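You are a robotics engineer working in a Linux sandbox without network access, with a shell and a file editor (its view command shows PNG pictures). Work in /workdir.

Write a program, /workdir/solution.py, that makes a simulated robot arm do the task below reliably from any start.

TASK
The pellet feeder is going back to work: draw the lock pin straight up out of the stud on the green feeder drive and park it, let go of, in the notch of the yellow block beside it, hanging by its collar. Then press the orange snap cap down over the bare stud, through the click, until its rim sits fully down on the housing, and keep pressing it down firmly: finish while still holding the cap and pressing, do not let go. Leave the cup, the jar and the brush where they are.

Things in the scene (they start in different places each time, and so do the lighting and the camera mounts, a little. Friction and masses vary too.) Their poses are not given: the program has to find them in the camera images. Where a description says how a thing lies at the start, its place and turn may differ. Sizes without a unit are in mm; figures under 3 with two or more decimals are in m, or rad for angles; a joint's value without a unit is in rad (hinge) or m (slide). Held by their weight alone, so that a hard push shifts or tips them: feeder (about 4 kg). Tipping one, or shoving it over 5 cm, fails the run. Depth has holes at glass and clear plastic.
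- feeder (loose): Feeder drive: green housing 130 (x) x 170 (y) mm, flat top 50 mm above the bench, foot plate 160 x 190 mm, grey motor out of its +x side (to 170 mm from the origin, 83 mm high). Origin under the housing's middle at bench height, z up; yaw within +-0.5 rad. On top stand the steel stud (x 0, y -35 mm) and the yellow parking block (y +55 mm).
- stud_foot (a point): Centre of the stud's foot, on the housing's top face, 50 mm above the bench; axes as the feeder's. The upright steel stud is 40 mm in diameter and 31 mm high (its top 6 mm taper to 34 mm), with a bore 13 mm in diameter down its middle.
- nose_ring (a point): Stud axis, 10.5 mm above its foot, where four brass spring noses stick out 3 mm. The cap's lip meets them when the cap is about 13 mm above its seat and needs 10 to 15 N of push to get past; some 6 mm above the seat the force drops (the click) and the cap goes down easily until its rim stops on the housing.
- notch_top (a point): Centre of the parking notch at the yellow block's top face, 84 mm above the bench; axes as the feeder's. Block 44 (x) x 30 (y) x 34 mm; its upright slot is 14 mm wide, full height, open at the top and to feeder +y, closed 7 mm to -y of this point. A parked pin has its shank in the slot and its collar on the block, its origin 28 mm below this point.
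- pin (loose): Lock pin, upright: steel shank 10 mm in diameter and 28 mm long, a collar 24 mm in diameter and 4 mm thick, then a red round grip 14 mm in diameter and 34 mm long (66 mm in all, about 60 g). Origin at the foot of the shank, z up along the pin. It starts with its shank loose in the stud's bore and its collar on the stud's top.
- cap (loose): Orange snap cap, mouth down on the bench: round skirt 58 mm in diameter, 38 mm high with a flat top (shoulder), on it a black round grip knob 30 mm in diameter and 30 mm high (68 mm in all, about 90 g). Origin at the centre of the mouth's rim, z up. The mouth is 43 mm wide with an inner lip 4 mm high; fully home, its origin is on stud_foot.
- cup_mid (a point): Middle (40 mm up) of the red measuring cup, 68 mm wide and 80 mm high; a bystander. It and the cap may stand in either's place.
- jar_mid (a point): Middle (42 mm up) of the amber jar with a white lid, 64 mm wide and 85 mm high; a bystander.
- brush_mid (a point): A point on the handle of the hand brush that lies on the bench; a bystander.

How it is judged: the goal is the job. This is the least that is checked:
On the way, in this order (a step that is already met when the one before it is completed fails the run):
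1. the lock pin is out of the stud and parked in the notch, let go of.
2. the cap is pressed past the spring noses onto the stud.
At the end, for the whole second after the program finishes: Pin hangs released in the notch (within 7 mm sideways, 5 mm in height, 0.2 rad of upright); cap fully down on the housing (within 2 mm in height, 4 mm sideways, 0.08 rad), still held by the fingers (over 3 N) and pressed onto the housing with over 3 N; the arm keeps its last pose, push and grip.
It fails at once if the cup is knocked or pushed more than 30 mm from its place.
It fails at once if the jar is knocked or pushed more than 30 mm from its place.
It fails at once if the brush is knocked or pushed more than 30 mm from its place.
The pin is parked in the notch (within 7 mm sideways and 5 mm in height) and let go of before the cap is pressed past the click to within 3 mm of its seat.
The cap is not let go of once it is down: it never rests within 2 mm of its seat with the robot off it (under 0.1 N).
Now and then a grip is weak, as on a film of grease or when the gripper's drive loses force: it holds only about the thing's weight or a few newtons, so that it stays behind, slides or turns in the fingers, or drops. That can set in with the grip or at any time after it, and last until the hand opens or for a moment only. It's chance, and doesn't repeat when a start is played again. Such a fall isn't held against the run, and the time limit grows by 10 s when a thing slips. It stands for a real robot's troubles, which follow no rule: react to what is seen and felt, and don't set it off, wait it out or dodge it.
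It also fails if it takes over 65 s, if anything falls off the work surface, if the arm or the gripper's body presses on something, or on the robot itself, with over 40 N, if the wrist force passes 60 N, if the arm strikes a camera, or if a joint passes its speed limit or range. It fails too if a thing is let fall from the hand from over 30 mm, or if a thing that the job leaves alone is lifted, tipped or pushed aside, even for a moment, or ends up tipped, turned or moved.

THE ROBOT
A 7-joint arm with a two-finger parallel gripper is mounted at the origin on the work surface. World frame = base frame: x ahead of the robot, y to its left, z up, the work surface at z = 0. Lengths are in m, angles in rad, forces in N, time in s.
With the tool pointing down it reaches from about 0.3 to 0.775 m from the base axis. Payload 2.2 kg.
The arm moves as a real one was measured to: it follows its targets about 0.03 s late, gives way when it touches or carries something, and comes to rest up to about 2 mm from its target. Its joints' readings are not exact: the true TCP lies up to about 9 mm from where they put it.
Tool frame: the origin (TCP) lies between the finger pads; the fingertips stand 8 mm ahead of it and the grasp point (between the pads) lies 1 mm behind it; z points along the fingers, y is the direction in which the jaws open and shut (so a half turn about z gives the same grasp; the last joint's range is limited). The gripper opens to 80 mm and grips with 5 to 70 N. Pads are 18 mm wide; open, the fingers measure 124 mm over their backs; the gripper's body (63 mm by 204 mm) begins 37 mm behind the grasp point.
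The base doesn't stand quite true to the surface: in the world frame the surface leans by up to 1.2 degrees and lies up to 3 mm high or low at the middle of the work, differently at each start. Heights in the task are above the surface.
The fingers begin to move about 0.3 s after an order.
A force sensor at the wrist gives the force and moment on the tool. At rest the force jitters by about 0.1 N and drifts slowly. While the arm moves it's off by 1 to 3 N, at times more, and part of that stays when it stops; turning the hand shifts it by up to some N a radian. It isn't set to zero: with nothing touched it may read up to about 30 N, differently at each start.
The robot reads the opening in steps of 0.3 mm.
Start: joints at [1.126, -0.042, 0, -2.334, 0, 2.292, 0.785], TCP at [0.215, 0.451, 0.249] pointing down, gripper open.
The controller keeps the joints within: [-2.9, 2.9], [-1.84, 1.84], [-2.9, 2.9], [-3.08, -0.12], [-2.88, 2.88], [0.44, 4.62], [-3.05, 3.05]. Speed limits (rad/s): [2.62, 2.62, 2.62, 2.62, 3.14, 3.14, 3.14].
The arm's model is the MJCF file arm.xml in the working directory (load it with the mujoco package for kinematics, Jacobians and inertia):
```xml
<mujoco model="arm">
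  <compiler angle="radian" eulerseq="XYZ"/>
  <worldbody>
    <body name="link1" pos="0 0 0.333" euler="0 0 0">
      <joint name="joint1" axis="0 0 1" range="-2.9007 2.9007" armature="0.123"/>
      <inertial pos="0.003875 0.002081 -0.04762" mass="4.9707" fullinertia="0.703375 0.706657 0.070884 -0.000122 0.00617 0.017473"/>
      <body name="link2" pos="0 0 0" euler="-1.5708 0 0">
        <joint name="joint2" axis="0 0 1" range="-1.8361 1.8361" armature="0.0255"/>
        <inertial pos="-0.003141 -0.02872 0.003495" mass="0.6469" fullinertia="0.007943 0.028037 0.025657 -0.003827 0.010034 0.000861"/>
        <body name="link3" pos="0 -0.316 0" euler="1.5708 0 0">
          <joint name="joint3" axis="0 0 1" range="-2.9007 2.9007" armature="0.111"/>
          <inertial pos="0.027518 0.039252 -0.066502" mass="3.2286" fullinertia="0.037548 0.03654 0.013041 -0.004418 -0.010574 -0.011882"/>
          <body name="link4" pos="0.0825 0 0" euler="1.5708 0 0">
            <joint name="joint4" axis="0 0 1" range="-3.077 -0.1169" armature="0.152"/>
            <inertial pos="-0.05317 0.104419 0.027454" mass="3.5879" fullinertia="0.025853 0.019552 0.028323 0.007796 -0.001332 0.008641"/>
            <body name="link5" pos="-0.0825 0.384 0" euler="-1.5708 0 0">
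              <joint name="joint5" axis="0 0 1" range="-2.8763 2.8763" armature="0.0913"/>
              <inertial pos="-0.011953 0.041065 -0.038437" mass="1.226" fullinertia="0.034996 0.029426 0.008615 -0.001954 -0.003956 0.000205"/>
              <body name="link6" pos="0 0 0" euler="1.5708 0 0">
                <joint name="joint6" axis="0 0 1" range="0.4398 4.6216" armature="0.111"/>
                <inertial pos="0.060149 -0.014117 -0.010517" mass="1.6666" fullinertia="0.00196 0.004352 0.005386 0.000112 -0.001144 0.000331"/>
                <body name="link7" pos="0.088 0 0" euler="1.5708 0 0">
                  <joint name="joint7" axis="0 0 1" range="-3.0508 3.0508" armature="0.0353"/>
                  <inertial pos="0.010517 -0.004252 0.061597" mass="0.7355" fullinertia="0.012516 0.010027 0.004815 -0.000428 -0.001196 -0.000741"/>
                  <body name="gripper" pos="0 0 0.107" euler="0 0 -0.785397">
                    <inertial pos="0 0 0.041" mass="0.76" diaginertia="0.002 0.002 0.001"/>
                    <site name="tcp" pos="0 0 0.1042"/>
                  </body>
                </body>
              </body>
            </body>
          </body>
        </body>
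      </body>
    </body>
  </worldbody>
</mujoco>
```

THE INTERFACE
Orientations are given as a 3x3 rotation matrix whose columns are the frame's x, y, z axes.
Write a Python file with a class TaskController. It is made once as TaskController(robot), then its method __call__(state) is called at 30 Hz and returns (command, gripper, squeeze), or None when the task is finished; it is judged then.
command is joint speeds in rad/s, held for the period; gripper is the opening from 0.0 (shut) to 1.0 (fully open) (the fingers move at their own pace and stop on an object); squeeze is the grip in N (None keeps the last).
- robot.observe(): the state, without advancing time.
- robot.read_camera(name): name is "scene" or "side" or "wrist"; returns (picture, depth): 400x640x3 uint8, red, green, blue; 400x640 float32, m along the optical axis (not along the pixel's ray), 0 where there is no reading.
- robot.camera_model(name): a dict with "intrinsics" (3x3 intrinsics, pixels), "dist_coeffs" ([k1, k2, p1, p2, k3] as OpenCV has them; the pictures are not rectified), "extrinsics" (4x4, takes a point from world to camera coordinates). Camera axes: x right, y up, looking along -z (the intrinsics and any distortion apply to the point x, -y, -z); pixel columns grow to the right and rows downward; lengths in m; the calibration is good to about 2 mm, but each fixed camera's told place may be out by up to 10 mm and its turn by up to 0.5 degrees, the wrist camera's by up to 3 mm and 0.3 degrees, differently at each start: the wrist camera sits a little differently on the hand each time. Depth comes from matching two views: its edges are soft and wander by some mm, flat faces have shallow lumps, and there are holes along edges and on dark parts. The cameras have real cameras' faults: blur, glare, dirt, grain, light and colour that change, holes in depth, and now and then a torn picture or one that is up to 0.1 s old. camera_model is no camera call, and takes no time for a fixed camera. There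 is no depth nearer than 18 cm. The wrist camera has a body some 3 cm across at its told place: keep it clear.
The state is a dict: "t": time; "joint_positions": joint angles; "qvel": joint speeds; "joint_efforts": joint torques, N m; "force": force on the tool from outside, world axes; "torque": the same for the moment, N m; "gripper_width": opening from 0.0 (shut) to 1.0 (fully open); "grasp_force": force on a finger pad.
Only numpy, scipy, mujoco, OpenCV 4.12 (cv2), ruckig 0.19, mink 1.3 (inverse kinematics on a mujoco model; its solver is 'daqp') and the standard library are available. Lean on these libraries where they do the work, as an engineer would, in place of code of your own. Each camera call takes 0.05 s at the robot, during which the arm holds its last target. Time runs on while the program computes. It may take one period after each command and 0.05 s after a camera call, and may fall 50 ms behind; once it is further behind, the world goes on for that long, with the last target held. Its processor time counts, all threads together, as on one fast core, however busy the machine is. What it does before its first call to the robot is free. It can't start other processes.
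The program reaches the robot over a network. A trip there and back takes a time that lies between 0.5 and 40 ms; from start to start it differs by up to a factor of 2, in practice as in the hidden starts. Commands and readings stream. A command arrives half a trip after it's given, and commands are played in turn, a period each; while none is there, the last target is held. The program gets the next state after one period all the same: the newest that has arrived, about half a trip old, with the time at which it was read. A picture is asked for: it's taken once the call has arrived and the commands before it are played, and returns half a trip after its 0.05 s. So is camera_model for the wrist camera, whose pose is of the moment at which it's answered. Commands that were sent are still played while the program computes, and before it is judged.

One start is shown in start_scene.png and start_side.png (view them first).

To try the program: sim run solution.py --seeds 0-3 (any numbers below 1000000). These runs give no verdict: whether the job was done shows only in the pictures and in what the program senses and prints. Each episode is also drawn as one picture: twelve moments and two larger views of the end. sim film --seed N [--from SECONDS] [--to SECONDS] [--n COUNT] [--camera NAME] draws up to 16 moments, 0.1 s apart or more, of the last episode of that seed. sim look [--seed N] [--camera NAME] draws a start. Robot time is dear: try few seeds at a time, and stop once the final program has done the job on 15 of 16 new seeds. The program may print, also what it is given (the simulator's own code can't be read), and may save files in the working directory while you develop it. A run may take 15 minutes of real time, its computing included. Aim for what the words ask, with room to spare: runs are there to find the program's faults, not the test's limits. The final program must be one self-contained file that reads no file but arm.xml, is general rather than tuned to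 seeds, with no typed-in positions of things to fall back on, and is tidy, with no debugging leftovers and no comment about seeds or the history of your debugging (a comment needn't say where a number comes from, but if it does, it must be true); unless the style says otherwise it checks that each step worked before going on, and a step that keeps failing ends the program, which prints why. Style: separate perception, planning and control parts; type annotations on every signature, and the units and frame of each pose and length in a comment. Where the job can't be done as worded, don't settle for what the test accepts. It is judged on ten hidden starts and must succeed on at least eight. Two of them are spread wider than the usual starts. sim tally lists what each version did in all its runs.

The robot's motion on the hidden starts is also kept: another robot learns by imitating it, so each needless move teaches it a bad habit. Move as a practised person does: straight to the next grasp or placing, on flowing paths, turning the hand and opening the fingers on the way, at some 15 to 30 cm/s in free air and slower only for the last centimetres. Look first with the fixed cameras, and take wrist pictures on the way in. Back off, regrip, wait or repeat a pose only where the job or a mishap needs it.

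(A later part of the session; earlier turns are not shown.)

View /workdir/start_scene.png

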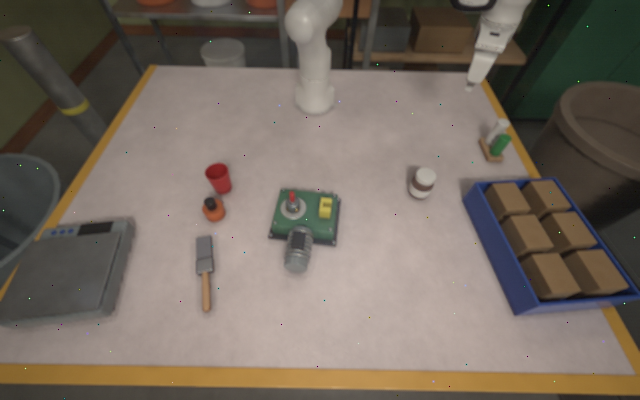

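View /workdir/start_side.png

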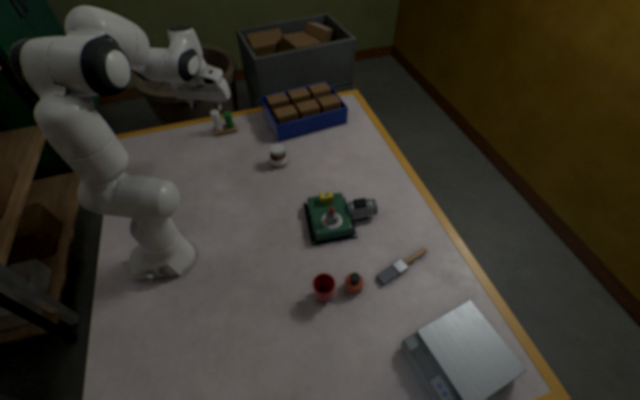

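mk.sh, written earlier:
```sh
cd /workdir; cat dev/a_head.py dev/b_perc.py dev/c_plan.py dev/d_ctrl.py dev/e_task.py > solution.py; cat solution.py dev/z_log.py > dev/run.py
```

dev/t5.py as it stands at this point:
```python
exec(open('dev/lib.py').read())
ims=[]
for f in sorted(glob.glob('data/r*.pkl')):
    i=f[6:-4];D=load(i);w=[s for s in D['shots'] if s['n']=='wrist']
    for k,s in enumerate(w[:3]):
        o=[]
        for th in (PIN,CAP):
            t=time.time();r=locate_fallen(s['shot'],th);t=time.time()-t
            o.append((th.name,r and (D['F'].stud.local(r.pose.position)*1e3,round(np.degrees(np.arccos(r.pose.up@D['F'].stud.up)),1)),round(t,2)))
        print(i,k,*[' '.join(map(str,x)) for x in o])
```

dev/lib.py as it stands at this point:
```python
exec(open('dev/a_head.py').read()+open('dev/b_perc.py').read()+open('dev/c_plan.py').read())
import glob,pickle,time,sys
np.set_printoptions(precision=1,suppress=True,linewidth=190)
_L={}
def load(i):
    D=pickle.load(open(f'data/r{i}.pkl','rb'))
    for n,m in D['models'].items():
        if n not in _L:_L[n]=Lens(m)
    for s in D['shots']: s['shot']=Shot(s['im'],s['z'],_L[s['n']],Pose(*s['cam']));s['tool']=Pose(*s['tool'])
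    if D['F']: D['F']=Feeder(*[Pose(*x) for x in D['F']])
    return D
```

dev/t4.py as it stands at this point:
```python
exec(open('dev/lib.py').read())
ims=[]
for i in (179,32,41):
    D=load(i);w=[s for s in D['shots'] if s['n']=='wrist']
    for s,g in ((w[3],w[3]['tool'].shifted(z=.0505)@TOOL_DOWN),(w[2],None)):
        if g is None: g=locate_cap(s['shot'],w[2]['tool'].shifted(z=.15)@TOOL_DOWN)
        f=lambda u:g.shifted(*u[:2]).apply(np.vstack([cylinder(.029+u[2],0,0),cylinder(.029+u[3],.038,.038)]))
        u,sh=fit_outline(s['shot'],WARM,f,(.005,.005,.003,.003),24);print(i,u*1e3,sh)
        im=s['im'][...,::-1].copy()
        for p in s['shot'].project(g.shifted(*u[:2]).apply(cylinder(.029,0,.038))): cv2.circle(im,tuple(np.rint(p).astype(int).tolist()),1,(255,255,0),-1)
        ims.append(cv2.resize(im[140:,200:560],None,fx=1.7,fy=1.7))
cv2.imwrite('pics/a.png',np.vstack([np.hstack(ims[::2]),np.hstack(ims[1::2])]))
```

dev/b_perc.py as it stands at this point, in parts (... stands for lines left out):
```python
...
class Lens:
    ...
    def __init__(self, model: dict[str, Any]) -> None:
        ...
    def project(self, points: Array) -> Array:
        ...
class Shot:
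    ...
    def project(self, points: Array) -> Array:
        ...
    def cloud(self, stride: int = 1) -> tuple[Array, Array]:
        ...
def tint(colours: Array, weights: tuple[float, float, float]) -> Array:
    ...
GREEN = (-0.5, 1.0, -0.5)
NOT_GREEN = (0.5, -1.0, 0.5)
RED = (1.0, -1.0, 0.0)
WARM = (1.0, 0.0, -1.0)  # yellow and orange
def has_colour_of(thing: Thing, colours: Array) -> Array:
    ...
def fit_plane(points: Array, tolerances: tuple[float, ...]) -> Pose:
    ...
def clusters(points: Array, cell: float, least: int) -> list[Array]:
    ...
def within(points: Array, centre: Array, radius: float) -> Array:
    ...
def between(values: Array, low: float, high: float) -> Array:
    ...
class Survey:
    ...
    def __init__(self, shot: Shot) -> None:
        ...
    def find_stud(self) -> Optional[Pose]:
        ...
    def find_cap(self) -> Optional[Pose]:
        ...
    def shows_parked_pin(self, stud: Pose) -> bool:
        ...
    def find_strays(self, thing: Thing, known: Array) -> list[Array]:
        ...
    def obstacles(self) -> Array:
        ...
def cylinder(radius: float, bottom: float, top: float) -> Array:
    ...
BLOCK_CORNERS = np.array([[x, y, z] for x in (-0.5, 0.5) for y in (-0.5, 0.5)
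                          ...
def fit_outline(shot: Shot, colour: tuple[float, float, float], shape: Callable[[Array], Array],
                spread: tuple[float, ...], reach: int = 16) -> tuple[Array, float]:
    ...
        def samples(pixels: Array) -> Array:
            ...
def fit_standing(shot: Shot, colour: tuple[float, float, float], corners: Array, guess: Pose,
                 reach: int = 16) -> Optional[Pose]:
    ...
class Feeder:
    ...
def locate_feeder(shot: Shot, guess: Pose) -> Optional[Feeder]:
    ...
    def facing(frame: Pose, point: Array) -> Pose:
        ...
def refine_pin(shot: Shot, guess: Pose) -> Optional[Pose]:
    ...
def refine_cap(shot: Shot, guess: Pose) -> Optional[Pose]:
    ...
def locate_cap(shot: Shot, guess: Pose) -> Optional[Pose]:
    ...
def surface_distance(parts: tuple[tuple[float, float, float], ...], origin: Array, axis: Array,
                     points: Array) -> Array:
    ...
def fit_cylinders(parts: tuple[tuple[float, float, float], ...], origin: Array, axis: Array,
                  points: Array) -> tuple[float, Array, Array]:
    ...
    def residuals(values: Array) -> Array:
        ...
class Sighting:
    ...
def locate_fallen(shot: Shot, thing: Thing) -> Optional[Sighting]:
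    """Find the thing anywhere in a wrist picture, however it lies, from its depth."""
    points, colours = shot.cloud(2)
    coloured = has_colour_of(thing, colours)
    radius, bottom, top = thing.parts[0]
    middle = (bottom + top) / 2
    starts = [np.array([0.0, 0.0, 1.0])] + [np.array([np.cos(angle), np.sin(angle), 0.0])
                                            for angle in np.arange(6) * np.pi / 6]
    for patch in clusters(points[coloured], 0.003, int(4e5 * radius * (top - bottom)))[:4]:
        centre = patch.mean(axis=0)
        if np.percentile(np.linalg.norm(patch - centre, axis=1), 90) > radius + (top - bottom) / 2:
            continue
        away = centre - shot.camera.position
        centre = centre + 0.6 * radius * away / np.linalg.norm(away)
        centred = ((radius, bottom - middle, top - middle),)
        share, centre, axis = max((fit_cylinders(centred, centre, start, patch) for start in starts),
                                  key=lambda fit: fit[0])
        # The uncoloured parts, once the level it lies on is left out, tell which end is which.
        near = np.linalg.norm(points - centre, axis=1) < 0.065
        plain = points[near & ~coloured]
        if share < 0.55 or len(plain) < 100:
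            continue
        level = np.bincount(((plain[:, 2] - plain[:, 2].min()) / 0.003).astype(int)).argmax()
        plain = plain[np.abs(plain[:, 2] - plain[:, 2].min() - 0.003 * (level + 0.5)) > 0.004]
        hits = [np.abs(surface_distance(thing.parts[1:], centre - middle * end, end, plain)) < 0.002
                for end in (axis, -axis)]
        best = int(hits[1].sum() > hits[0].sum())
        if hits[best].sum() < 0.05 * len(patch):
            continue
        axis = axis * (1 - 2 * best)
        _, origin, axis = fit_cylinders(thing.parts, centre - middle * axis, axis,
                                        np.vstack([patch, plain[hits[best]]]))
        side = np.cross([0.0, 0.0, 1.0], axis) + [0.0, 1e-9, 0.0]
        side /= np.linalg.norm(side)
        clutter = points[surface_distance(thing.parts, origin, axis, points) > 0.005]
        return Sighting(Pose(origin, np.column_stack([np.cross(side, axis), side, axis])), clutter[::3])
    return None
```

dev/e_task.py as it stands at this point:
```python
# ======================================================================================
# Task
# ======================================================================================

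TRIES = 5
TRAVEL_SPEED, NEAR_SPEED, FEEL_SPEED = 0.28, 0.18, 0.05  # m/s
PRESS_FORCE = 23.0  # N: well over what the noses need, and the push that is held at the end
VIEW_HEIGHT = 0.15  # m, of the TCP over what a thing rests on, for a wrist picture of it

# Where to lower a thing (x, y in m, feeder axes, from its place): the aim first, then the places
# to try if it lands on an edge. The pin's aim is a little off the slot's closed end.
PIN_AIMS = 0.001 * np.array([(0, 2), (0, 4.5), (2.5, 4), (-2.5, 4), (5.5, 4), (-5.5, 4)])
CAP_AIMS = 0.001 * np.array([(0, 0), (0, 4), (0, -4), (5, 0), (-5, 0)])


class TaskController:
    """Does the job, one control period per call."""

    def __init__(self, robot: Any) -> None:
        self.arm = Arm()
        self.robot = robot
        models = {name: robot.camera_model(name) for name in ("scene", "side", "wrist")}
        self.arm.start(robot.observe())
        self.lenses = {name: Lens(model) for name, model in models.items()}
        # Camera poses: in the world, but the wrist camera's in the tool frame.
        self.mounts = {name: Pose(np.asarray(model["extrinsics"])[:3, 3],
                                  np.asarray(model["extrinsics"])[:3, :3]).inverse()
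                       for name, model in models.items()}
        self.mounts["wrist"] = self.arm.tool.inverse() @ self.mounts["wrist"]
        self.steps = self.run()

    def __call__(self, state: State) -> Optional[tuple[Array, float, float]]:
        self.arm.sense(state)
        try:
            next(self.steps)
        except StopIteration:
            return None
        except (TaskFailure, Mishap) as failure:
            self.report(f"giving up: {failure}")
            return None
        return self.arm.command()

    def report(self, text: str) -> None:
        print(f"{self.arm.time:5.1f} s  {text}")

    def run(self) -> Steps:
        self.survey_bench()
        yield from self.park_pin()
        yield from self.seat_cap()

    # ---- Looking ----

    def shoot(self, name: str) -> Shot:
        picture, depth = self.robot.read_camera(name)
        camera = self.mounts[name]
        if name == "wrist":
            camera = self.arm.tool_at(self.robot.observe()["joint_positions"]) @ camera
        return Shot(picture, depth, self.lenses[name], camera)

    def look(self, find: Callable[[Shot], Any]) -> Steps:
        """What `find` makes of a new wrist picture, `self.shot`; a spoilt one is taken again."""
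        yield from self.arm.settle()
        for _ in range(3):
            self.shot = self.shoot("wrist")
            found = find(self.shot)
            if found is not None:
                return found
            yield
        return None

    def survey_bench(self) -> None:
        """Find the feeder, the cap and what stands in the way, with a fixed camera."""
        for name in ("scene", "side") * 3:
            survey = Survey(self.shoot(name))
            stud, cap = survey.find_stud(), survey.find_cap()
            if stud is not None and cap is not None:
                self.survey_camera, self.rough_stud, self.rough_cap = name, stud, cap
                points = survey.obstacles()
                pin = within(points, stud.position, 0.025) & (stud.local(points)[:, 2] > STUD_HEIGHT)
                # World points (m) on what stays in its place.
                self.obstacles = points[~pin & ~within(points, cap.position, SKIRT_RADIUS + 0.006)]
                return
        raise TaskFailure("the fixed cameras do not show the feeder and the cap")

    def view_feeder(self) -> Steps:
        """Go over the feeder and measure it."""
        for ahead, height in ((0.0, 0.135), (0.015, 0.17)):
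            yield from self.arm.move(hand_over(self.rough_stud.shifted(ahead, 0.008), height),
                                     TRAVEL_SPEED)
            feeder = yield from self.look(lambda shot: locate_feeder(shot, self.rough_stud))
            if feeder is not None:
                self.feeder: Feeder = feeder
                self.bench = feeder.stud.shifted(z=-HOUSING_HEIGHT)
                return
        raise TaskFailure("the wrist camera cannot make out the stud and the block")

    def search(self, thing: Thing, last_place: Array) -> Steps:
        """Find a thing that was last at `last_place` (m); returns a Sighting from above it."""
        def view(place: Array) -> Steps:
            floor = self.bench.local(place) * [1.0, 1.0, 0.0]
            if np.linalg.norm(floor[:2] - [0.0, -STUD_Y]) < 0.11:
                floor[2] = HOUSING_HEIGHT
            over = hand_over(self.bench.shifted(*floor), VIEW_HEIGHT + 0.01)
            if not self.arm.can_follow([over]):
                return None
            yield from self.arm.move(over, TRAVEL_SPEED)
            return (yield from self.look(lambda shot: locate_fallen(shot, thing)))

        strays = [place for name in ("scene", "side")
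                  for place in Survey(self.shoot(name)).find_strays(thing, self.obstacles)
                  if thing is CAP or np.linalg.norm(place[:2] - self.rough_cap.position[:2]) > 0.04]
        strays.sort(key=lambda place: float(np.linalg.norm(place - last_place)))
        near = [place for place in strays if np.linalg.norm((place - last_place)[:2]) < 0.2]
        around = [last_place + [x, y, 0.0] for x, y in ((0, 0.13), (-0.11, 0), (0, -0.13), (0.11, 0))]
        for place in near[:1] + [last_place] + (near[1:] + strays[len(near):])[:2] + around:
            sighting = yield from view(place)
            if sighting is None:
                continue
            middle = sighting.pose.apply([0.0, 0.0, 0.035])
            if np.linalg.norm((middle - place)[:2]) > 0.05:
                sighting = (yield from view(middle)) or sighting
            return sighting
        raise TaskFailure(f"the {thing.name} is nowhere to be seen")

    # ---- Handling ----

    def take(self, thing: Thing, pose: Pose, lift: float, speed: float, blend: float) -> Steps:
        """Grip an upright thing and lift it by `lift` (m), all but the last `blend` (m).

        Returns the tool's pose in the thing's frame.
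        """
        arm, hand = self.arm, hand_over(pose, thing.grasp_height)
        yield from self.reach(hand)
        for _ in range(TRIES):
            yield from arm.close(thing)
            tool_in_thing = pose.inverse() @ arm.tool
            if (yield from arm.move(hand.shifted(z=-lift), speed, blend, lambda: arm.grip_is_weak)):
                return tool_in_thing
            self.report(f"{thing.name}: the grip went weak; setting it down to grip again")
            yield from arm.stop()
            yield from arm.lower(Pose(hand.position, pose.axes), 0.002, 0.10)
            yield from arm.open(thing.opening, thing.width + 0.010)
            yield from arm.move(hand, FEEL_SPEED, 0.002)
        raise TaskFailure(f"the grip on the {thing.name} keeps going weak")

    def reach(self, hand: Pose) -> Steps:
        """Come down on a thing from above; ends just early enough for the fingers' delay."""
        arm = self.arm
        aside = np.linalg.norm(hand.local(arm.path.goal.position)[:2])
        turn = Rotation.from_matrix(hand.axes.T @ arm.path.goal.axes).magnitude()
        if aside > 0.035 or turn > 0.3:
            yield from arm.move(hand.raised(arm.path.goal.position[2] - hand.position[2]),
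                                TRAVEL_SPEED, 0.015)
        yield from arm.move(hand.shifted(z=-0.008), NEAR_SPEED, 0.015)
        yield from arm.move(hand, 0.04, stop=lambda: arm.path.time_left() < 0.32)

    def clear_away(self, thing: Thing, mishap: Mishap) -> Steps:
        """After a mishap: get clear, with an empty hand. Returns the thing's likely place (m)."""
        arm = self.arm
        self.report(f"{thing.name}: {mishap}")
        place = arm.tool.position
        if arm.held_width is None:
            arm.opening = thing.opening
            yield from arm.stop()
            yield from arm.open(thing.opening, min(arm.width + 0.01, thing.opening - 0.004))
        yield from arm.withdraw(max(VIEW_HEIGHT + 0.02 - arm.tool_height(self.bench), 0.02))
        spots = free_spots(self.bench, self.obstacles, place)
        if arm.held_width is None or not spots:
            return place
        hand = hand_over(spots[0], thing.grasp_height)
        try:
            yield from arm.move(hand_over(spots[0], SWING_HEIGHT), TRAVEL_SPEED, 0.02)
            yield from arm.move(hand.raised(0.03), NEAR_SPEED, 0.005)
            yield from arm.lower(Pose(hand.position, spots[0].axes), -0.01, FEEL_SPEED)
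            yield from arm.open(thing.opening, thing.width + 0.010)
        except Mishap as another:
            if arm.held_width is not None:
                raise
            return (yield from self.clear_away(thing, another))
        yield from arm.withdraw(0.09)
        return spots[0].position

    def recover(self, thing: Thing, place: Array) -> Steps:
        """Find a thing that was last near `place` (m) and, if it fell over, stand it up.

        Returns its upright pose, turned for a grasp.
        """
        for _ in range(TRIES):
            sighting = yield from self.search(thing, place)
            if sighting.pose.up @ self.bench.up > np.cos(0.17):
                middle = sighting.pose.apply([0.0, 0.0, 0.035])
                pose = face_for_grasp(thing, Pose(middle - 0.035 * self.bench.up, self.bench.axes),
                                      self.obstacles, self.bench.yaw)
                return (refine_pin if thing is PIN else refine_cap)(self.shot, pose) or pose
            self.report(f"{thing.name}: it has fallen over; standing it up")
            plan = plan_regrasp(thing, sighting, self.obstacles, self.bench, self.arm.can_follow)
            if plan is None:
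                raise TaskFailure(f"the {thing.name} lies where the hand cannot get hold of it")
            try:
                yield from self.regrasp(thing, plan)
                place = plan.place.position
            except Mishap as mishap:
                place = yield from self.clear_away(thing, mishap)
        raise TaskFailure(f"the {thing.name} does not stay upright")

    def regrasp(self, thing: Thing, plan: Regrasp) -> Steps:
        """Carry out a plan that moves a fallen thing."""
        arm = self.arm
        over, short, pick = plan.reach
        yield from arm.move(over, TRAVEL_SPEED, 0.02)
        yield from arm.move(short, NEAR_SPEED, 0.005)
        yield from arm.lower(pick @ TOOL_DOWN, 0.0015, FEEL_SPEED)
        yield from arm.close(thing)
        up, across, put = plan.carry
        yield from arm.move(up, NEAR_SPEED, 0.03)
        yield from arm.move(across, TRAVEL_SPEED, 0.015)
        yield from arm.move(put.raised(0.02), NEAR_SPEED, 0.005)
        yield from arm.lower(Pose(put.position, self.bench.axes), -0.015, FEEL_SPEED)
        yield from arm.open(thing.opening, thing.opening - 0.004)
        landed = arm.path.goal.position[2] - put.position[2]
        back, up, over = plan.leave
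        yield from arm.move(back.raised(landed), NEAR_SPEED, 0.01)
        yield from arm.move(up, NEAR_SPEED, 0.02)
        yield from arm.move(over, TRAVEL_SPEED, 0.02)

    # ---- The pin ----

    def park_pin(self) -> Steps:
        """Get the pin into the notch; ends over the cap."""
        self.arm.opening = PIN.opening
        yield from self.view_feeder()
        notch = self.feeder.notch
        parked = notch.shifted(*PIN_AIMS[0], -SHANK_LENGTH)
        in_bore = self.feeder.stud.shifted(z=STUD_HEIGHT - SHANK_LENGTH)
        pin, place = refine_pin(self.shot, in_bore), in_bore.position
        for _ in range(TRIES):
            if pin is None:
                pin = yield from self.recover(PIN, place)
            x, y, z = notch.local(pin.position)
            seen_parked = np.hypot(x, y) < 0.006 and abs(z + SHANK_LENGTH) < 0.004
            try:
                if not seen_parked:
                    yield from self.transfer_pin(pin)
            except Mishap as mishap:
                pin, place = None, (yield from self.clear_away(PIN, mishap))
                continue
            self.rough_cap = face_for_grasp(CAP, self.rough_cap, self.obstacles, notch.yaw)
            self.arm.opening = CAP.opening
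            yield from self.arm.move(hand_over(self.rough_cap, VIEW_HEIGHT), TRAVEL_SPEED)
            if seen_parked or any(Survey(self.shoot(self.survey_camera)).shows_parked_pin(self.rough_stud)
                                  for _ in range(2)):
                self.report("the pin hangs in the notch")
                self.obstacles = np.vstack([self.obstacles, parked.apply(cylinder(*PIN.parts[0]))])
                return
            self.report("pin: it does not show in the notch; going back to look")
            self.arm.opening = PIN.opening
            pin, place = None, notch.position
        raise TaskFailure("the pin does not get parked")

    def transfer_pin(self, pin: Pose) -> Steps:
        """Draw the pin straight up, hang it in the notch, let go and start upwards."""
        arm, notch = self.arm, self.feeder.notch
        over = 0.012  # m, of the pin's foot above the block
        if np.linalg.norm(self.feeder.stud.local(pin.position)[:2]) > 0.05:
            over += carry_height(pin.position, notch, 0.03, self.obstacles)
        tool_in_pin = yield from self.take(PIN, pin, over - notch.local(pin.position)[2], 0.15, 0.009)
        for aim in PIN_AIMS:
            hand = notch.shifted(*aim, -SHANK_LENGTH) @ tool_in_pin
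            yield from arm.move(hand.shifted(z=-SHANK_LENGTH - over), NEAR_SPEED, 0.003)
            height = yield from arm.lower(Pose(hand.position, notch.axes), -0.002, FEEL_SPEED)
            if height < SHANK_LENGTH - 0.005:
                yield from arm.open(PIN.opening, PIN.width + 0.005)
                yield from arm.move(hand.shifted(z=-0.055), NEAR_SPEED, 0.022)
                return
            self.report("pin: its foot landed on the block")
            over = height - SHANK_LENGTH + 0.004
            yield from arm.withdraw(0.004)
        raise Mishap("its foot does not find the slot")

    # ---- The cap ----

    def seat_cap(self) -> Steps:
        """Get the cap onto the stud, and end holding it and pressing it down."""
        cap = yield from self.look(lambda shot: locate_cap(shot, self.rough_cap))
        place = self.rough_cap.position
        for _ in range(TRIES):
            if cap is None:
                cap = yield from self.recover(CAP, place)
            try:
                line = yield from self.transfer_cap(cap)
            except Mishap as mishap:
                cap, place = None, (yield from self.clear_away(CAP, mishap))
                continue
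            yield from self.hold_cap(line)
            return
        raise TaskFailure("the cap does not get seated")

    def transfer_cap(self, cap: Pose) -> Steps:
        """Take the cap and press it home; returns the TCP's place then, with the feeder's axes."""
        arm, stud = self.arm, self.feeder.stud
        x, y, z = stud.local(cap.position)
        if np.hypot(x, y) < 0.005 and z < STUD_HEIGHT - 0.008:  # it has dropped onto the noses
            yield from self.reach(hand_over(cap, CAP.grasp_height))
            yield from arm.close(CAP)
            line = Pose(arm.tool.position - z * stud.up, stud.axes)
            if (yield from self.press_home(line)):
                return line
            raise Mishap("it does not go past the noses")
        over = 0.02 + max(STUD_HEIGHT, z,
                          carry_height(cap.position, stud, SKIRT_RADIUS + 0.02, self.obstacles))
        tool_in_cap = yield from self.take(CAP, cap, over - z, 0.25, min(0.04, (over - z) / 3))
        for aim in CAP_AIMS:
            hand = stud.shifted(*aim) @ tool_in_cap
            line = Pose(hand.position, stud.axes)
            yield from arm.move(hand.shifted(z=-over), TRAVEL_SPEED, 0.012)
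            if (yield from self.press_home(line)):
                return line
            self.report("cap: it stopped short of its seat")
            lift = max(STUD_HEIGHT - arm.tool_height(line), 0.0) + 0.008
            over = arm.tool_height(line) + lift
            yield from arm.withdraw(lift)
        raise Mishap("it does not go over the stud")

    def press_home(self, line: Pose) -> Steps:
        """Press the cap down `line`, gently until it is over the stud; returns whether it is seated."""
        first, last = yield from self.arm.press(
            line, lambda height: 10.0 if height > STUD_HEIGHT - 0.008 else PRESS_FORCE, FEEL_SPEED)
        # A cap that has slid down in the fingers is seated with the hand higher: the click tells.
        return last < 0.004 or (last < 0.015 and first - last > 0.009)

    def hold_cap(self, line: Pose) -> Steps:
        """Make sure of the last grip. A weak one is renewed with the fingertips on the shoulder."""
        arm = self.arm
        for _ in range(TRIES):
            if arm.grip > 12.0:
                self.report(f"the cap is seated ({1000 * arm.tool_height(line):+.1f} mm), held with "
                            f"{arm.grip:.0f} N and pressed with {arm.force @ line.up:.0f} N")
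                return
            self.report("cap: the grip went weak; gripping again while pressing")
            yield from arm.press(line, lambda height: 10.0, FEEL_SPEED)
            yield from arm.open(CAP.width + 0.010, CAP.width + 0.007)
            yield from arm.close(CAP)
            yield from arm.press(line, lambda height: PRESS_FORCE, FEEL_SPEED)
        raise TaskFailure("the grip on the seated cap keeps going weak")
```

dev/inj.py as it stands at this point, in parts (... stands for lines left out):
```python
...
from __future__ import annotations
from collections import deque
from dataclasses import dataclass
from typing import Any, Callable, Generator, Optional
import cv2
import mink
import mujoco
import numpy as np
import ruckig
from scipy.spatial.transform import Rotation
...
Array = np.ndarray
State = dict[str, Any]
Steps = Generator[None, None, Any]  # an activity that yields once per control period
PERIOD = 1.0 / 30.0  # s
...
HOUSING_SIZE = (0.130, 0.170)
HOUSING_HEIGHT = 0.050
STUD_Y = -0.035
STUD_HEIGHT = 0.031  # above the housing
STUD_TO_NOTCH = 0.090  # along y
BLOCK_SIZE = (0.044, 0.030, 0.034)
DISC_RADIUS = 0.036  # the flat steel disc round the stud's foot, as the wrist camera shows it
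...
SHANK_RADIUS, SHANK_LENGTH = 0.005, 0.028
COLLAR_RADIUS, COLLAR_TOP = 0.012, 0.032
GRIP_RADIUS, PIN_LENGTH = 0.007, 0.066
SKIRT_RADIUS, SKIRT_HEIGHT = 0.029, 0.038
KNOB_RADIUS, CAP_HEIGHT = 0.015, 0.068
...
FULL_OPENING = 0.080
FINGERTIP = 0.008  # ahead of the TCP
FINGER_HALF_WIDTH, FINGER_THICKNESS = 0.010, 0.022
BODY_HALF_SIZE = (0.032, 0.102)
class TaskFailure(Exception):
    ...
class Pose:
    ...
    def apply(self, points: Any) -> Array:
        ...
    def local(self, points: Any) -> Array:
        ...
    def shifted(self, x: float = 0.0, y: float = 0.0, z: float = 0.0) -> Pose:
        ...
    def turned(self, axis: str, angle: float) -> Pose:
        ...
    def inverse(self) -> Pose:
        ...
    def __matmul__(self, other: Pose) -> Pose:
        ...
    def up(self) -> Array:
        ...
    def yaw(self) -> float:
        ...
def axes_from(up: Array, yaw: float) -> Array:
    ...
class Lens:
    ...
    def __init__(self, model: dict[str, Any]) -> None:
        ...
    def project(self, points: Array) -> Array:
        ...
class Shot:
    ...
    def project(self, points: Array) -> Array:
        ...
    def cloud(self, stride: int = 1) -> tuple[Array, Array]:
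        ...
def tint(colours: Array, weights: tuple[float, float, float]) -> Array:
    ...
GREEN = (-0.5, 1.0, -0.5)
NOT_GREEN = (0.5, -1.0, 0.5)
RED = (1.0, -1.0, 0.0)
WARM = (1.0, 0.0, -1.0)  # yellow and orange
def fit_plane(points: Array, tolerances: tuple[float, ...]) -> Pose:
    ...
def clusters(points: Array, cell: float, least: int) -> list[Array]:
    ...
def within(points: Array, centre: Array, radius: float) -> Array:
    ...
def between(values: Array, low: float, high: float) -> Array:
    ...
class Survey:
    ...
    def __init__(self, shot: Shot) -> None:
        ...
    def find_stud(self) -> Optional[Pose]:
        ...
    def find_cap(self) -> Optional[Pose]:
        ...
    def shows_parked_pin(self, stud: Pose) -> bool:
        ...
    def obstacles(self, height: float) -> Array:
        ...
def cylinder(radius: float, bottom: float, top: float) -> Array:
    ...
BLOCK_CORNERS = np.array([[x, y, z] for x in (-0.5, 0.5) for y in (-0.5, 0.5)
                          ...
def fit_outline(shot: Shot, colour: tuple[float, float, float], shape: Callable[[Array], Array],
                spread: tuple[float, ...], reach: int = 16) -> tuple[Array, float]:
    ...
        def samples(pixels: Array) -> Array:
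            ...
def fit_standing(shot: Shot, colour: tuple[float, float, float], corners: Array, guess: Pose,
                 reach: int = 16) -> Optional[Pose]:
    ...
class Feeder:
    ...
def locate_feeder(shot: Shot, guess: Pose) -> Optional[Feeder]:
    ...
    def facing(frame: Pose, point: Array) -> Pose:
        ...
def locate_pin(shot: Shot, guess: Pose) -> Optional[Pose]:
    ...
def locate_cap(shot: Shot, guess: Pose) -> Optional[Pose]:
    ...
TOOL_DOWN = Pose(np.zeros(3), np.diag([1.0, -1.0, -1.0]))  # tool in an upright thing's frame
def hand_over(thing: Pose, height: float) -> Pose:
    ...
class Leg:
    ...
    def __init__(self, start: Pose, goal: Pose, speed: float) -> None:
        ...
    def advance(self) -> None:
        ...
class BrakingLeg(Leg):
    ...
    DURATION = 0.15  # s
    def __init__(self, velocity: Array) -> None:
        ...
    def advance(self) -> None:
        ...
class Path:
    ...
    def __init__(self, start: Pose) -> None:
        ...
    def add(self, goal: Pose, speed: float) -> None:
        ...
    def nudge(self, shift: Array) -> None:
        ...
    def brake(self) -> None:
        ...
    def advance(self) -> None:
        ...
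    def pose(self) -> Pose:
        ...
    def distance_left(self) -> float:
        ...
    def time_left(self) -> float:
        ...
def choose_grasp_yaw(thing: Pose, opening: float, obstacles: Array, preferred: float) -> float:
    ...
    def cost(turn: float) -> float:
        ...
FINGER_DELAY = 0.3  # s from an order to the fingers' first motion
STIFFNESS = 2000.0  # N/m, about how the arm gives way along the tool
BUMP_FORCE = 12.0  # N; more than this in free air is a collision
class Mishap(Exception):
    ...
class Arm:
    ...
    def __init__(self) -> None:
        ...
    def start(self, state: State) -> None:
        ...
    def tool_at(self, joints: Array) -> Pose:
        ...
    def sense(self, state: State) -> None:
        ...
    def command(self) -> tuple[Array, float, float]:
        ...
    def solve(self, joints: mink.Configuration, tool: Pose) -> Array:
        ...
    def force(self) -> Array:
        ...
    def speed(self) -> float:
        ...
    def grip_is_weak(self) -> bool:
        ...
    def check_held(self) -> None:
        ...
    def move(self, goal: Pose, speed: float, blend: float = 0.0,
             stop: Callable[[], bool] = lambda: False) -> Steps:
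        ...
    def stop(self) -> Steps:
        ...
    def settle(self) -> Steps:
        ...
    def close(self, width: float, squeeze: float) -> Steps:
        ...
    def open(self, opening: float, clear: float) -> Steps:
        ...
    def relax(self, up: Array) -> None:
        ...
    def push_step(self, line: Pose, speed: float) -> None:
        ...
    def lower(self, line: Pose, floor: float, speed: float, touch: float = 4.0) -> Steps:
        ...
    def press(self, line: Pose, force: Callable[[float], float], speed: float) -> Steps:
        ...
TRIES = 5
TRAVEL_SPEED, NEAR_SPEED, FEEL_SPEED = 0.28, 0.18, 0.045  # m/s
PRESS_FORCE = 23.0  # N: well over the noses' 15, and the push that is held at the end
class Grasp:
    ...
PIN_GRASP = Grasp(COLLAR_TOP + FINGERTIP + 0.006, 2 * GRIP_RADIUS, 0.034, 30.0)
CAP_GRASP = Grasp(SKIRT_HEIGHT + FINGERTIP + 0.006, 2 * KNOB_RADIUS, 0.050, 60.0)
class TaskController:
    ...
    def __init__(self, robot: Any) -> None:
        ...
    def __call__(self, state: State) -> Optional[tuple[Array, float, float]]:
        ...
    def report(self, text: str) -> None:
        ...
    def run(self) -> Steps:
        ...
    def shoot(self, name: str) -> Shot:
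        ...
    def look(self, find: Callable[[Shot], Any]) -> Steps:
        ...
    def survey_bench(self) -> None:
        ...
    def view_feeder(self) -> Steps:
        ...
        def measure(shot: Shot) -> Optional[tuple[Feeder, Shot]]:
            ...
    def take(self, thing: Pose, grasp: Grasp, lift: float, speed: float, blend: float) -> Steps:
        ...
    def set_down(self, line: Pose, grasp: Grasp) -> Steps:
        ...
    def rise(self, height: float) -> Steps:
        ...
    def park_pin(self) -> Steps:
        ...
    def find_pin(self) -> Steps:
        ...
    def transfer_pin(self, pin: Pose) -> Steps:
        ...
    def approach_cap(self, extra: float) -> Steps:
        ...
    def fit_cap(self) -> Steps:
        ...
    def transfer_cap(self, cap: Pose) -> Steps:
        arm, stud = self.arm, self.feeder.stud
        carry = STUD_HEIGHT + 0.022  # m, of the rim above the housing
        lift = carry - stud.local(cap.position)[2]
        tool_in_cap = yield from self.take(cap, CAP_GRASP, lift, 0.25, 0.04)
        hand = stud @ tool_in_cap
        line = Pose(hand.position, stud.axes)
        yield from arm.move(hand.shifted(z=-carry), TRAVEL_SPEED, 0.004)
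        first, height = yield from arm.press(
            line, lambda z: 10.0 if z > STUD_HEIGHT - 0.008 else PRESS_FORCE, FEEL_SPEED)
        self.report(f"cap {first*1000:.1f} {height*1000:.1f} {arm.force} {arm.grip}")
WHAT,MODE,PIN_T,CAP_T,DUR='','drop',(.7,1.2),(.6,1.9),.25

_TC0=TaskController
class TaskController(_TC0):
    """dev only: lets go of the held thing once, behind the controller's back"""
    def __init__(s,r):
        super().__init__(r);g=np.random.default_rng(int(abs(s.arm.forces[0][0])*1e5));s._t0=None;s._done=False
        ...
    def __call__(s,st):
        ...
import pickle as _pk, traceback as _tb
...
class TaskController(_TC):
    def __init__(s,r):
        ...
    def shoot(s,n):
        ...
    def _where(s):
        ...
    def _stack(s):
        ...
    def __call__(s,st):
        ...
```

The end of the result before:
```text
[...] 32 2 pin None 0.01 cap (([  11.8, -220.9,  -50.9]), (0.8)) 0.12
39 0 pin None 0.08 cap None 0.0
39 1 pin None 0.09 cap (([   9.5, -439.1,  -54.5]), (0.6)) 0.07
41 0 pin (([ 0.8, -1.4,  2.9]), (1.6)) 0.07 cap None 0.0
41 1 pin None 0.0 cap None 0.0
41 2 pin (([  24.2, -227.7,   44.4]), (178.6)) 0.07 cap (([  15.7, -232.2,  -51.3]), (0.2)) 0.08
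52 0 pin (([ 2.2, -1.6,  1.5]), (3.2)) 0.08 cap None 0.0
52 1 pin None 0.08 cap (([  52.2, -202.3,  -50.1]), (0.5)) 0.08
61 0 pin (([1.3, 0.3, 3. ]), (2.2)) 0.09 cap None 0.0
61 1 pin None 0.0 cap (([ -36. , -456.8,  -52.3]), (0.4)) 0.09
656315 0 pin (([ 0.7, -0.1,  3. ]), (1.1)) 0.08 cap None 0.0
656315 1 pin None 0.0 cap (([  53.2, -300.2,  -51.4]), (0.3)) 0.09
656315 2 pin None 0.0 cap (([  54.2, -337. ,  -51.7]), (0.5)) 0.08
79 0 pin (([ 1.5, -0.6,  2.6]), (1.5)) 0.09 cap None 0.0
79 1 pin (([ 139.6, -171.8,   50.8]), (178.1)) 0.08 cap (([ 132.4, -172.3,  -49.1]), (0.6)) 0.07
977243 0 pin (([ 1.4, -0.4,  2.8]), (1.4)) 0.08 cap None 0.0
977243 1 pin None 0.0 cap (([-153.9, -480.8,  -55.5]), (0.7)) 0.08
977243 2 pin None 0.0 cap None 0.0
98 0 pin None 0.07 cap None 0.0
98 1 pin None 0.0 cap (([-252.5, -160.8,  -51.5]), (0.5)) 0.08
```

```bash
cd /workdir; cat > dev/t6.py <<'E'
src=open('dev/lib.py').read().replace("open('dev/b_perc.py').read()","open('dev/b_perc.py').read().replace('        if share < 0.55 or','        print(len(patch),share,axis,len(plain))\\n        if share < 0.55 or').replace('        best = int(hits','        print([h.sum() for h in hits])\\n        best = int(hits')")
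exec(src)
ims=[]
for i in (121378,2032183,295701,39,98,117,3):
    D=load(i);s=[s for s in D['shots'] if s['n']=='wrist'][0];print(i);r=locate_fallen(s['shot'],PIN)
    m=has_colour_of(PIN,cv2.medianBlur(s['im'],3).reshape(-1,3)).reshape(400,640);im=s['im'][...,::-1].copy();im[s['z']==0]//=3;im[m&(s['z']>0)]=(255,0,255)
    ims.append(im[130:370,260:480])
cv2.imwrite('pics/a.png',np.hstack(ims))
E
OMP_NUM_THREADS=1 python dev/t6.py
```

View /workdir/pics/a.png

```text
121378
294 1.0 [-0.  0.  1.] 10392
[np.int64(0), np.int64(4)]
2032183
217 1.0 [-0. -0.  1.] 11501
[np.int64(0), np.int64(4)]
295701
167 1.0 [ 0. -0.  1.] 12578
[np.int64(0), np.int64(2)]
39
255 1.0 [ 0. -0.  1.] 9483
[np.int64(0), np.int64(1)]
98
308 1.0 [0. 0. 1.] 9047
[np.int64(1), np.int64(2)]
117
219 1.0 [0. 0. 1.] 4183
[np.int64(442), np.int64(0)]
3
317 1.0 [-0. -0.  1.] 5405
[np.int64(628), np.int64(0)]
```

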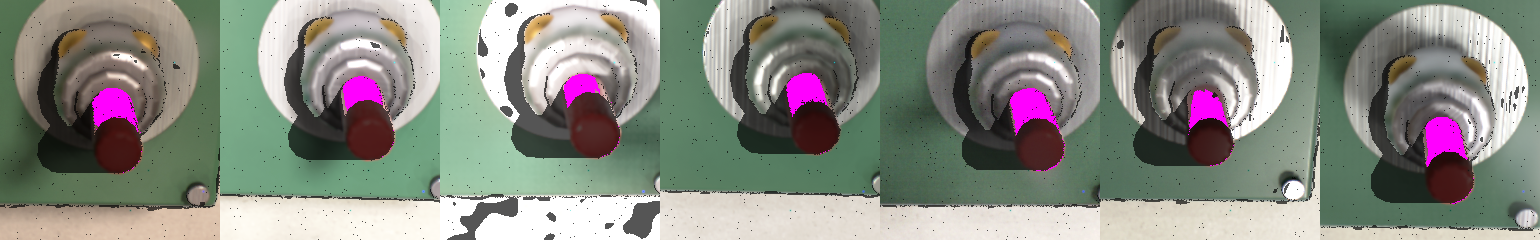

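```bash
cd /workdir; python - <<'E'
s=open('dev/b_perc.py').read()
s=s.replace('''        if hits[best].sum() < 0.05 * len(patch):
            continue
        axis = axis * (1 - 2 * best)
''','''        axis = axis * (1 - 2 * best)
        if hits[best].sum() < 0.05 * len(patch) or axis[2] < -0.7:
            continue
''')
open('dev/b_perc.py','w').write(s)
s=open('dev/e_task.py').read()
s=s.replace("VIEW_HEIGHT + 0.01)","VIEW_HEIGHT + 0.02)")
s=s.replace('''        pin, place = refine_pin(self.shot, in_bore), in_bore.position
''','''        pin = refine_pin(self.shot, in_bore) or (yield from self.look(
            lambda shot: refine_pin(shot, in_bore)))
        place = in_bore.position
''')
open('dev/e_task.py','w').write(s)
E
sh dev/mk.sh; . dev/inj.sh; inj "'','drop',(.7,1.2),(.6,1.9),.25"; sim run dev/inj.py --seeds 20,21,23,24,25 | grep -v drawn
```

```text
seed 20: ran (18.55 s, 0.11 s of it while the program computed)
  peaks (forces smoothed over 0.04 s; joint_speed as a share of its limit): {'wrist_N': 4.12, 'joint_speed': 0.37}
  printed:
    inject cap drop 1.5
      8.6 s  the pin hangs in the notch
     12.1 s  cap: it slipped out of the fingers
     17.1 s  cap: it has fallen over; standing it up
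     17.1 s  giving up: the cap lies where the hand cannot get hold of it
    log 1691498
seed 21: ran (17.57 s, 0.16 s of it while the program computed)
  peaks (forces smoothed over 0.04 s; joint_speed as a share of its limit): {'wrist_N': 4.14, 'joint_speed': 0.43}
  printed:
    inject cap drop 1.78
      9.9 s  the pin hangs in the notch
     13.7 s  cap: it slipped out of the fingers
     16.1 s  cap: it has fallen over; standing it up
     16.1 s  giving up: the cap lies where the hand cannot get hold of it
    log 977243
seed 23: ran (18.92 s, 0.17 s of it while the program computed)
  peaks (forces smoothed over 0.04 s; joint_speed as a share of its limit): {'wrist_N': 5.44, 'joint_speed': 0.56}
  printed:
    inject pin drop 0.99
      5.4 s  pin: it slipped out of the fingers
      7.4 s  pin: it has fallen over; standing it up
     17.4 s  giving up: the pin is nowhere to be seen
    log 2032183
seed 24: ran (29.63 s, 3.36 s of it while the program computed)
  peaks (forces smoothed over 0.04 s; joint_speed as a share of its limit): {'wrist_N': 4.48, 'joint_speed': 0.48}
  printed:
    inject cap drop 1.13
      8.4 s  the pin hangs in the notch
     11.5 s  cap: it slipped out of the fingers
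     14.5 s  cap: it has fallen over; standing it up
     28.2 s  giving up: the cap is nowhere to be seen
    log 295701
seed 25: ran (20.78 s, 0.47 s of it while the program computed)
  peaks (forces smoothed over 0.04 s; joint_speed as a share of its limit): {'wrist_N': 6.43, 'joint_speed': 0.36}
  printed:
    inject pin drop 1.16
      5.5 s  pin: it slipped out of the fingers
      7.8 s  pin: it has fallen over; standing it up
     19.3 s  giving up: the pin is nowhere to be seen
    log 121378
5 run
```

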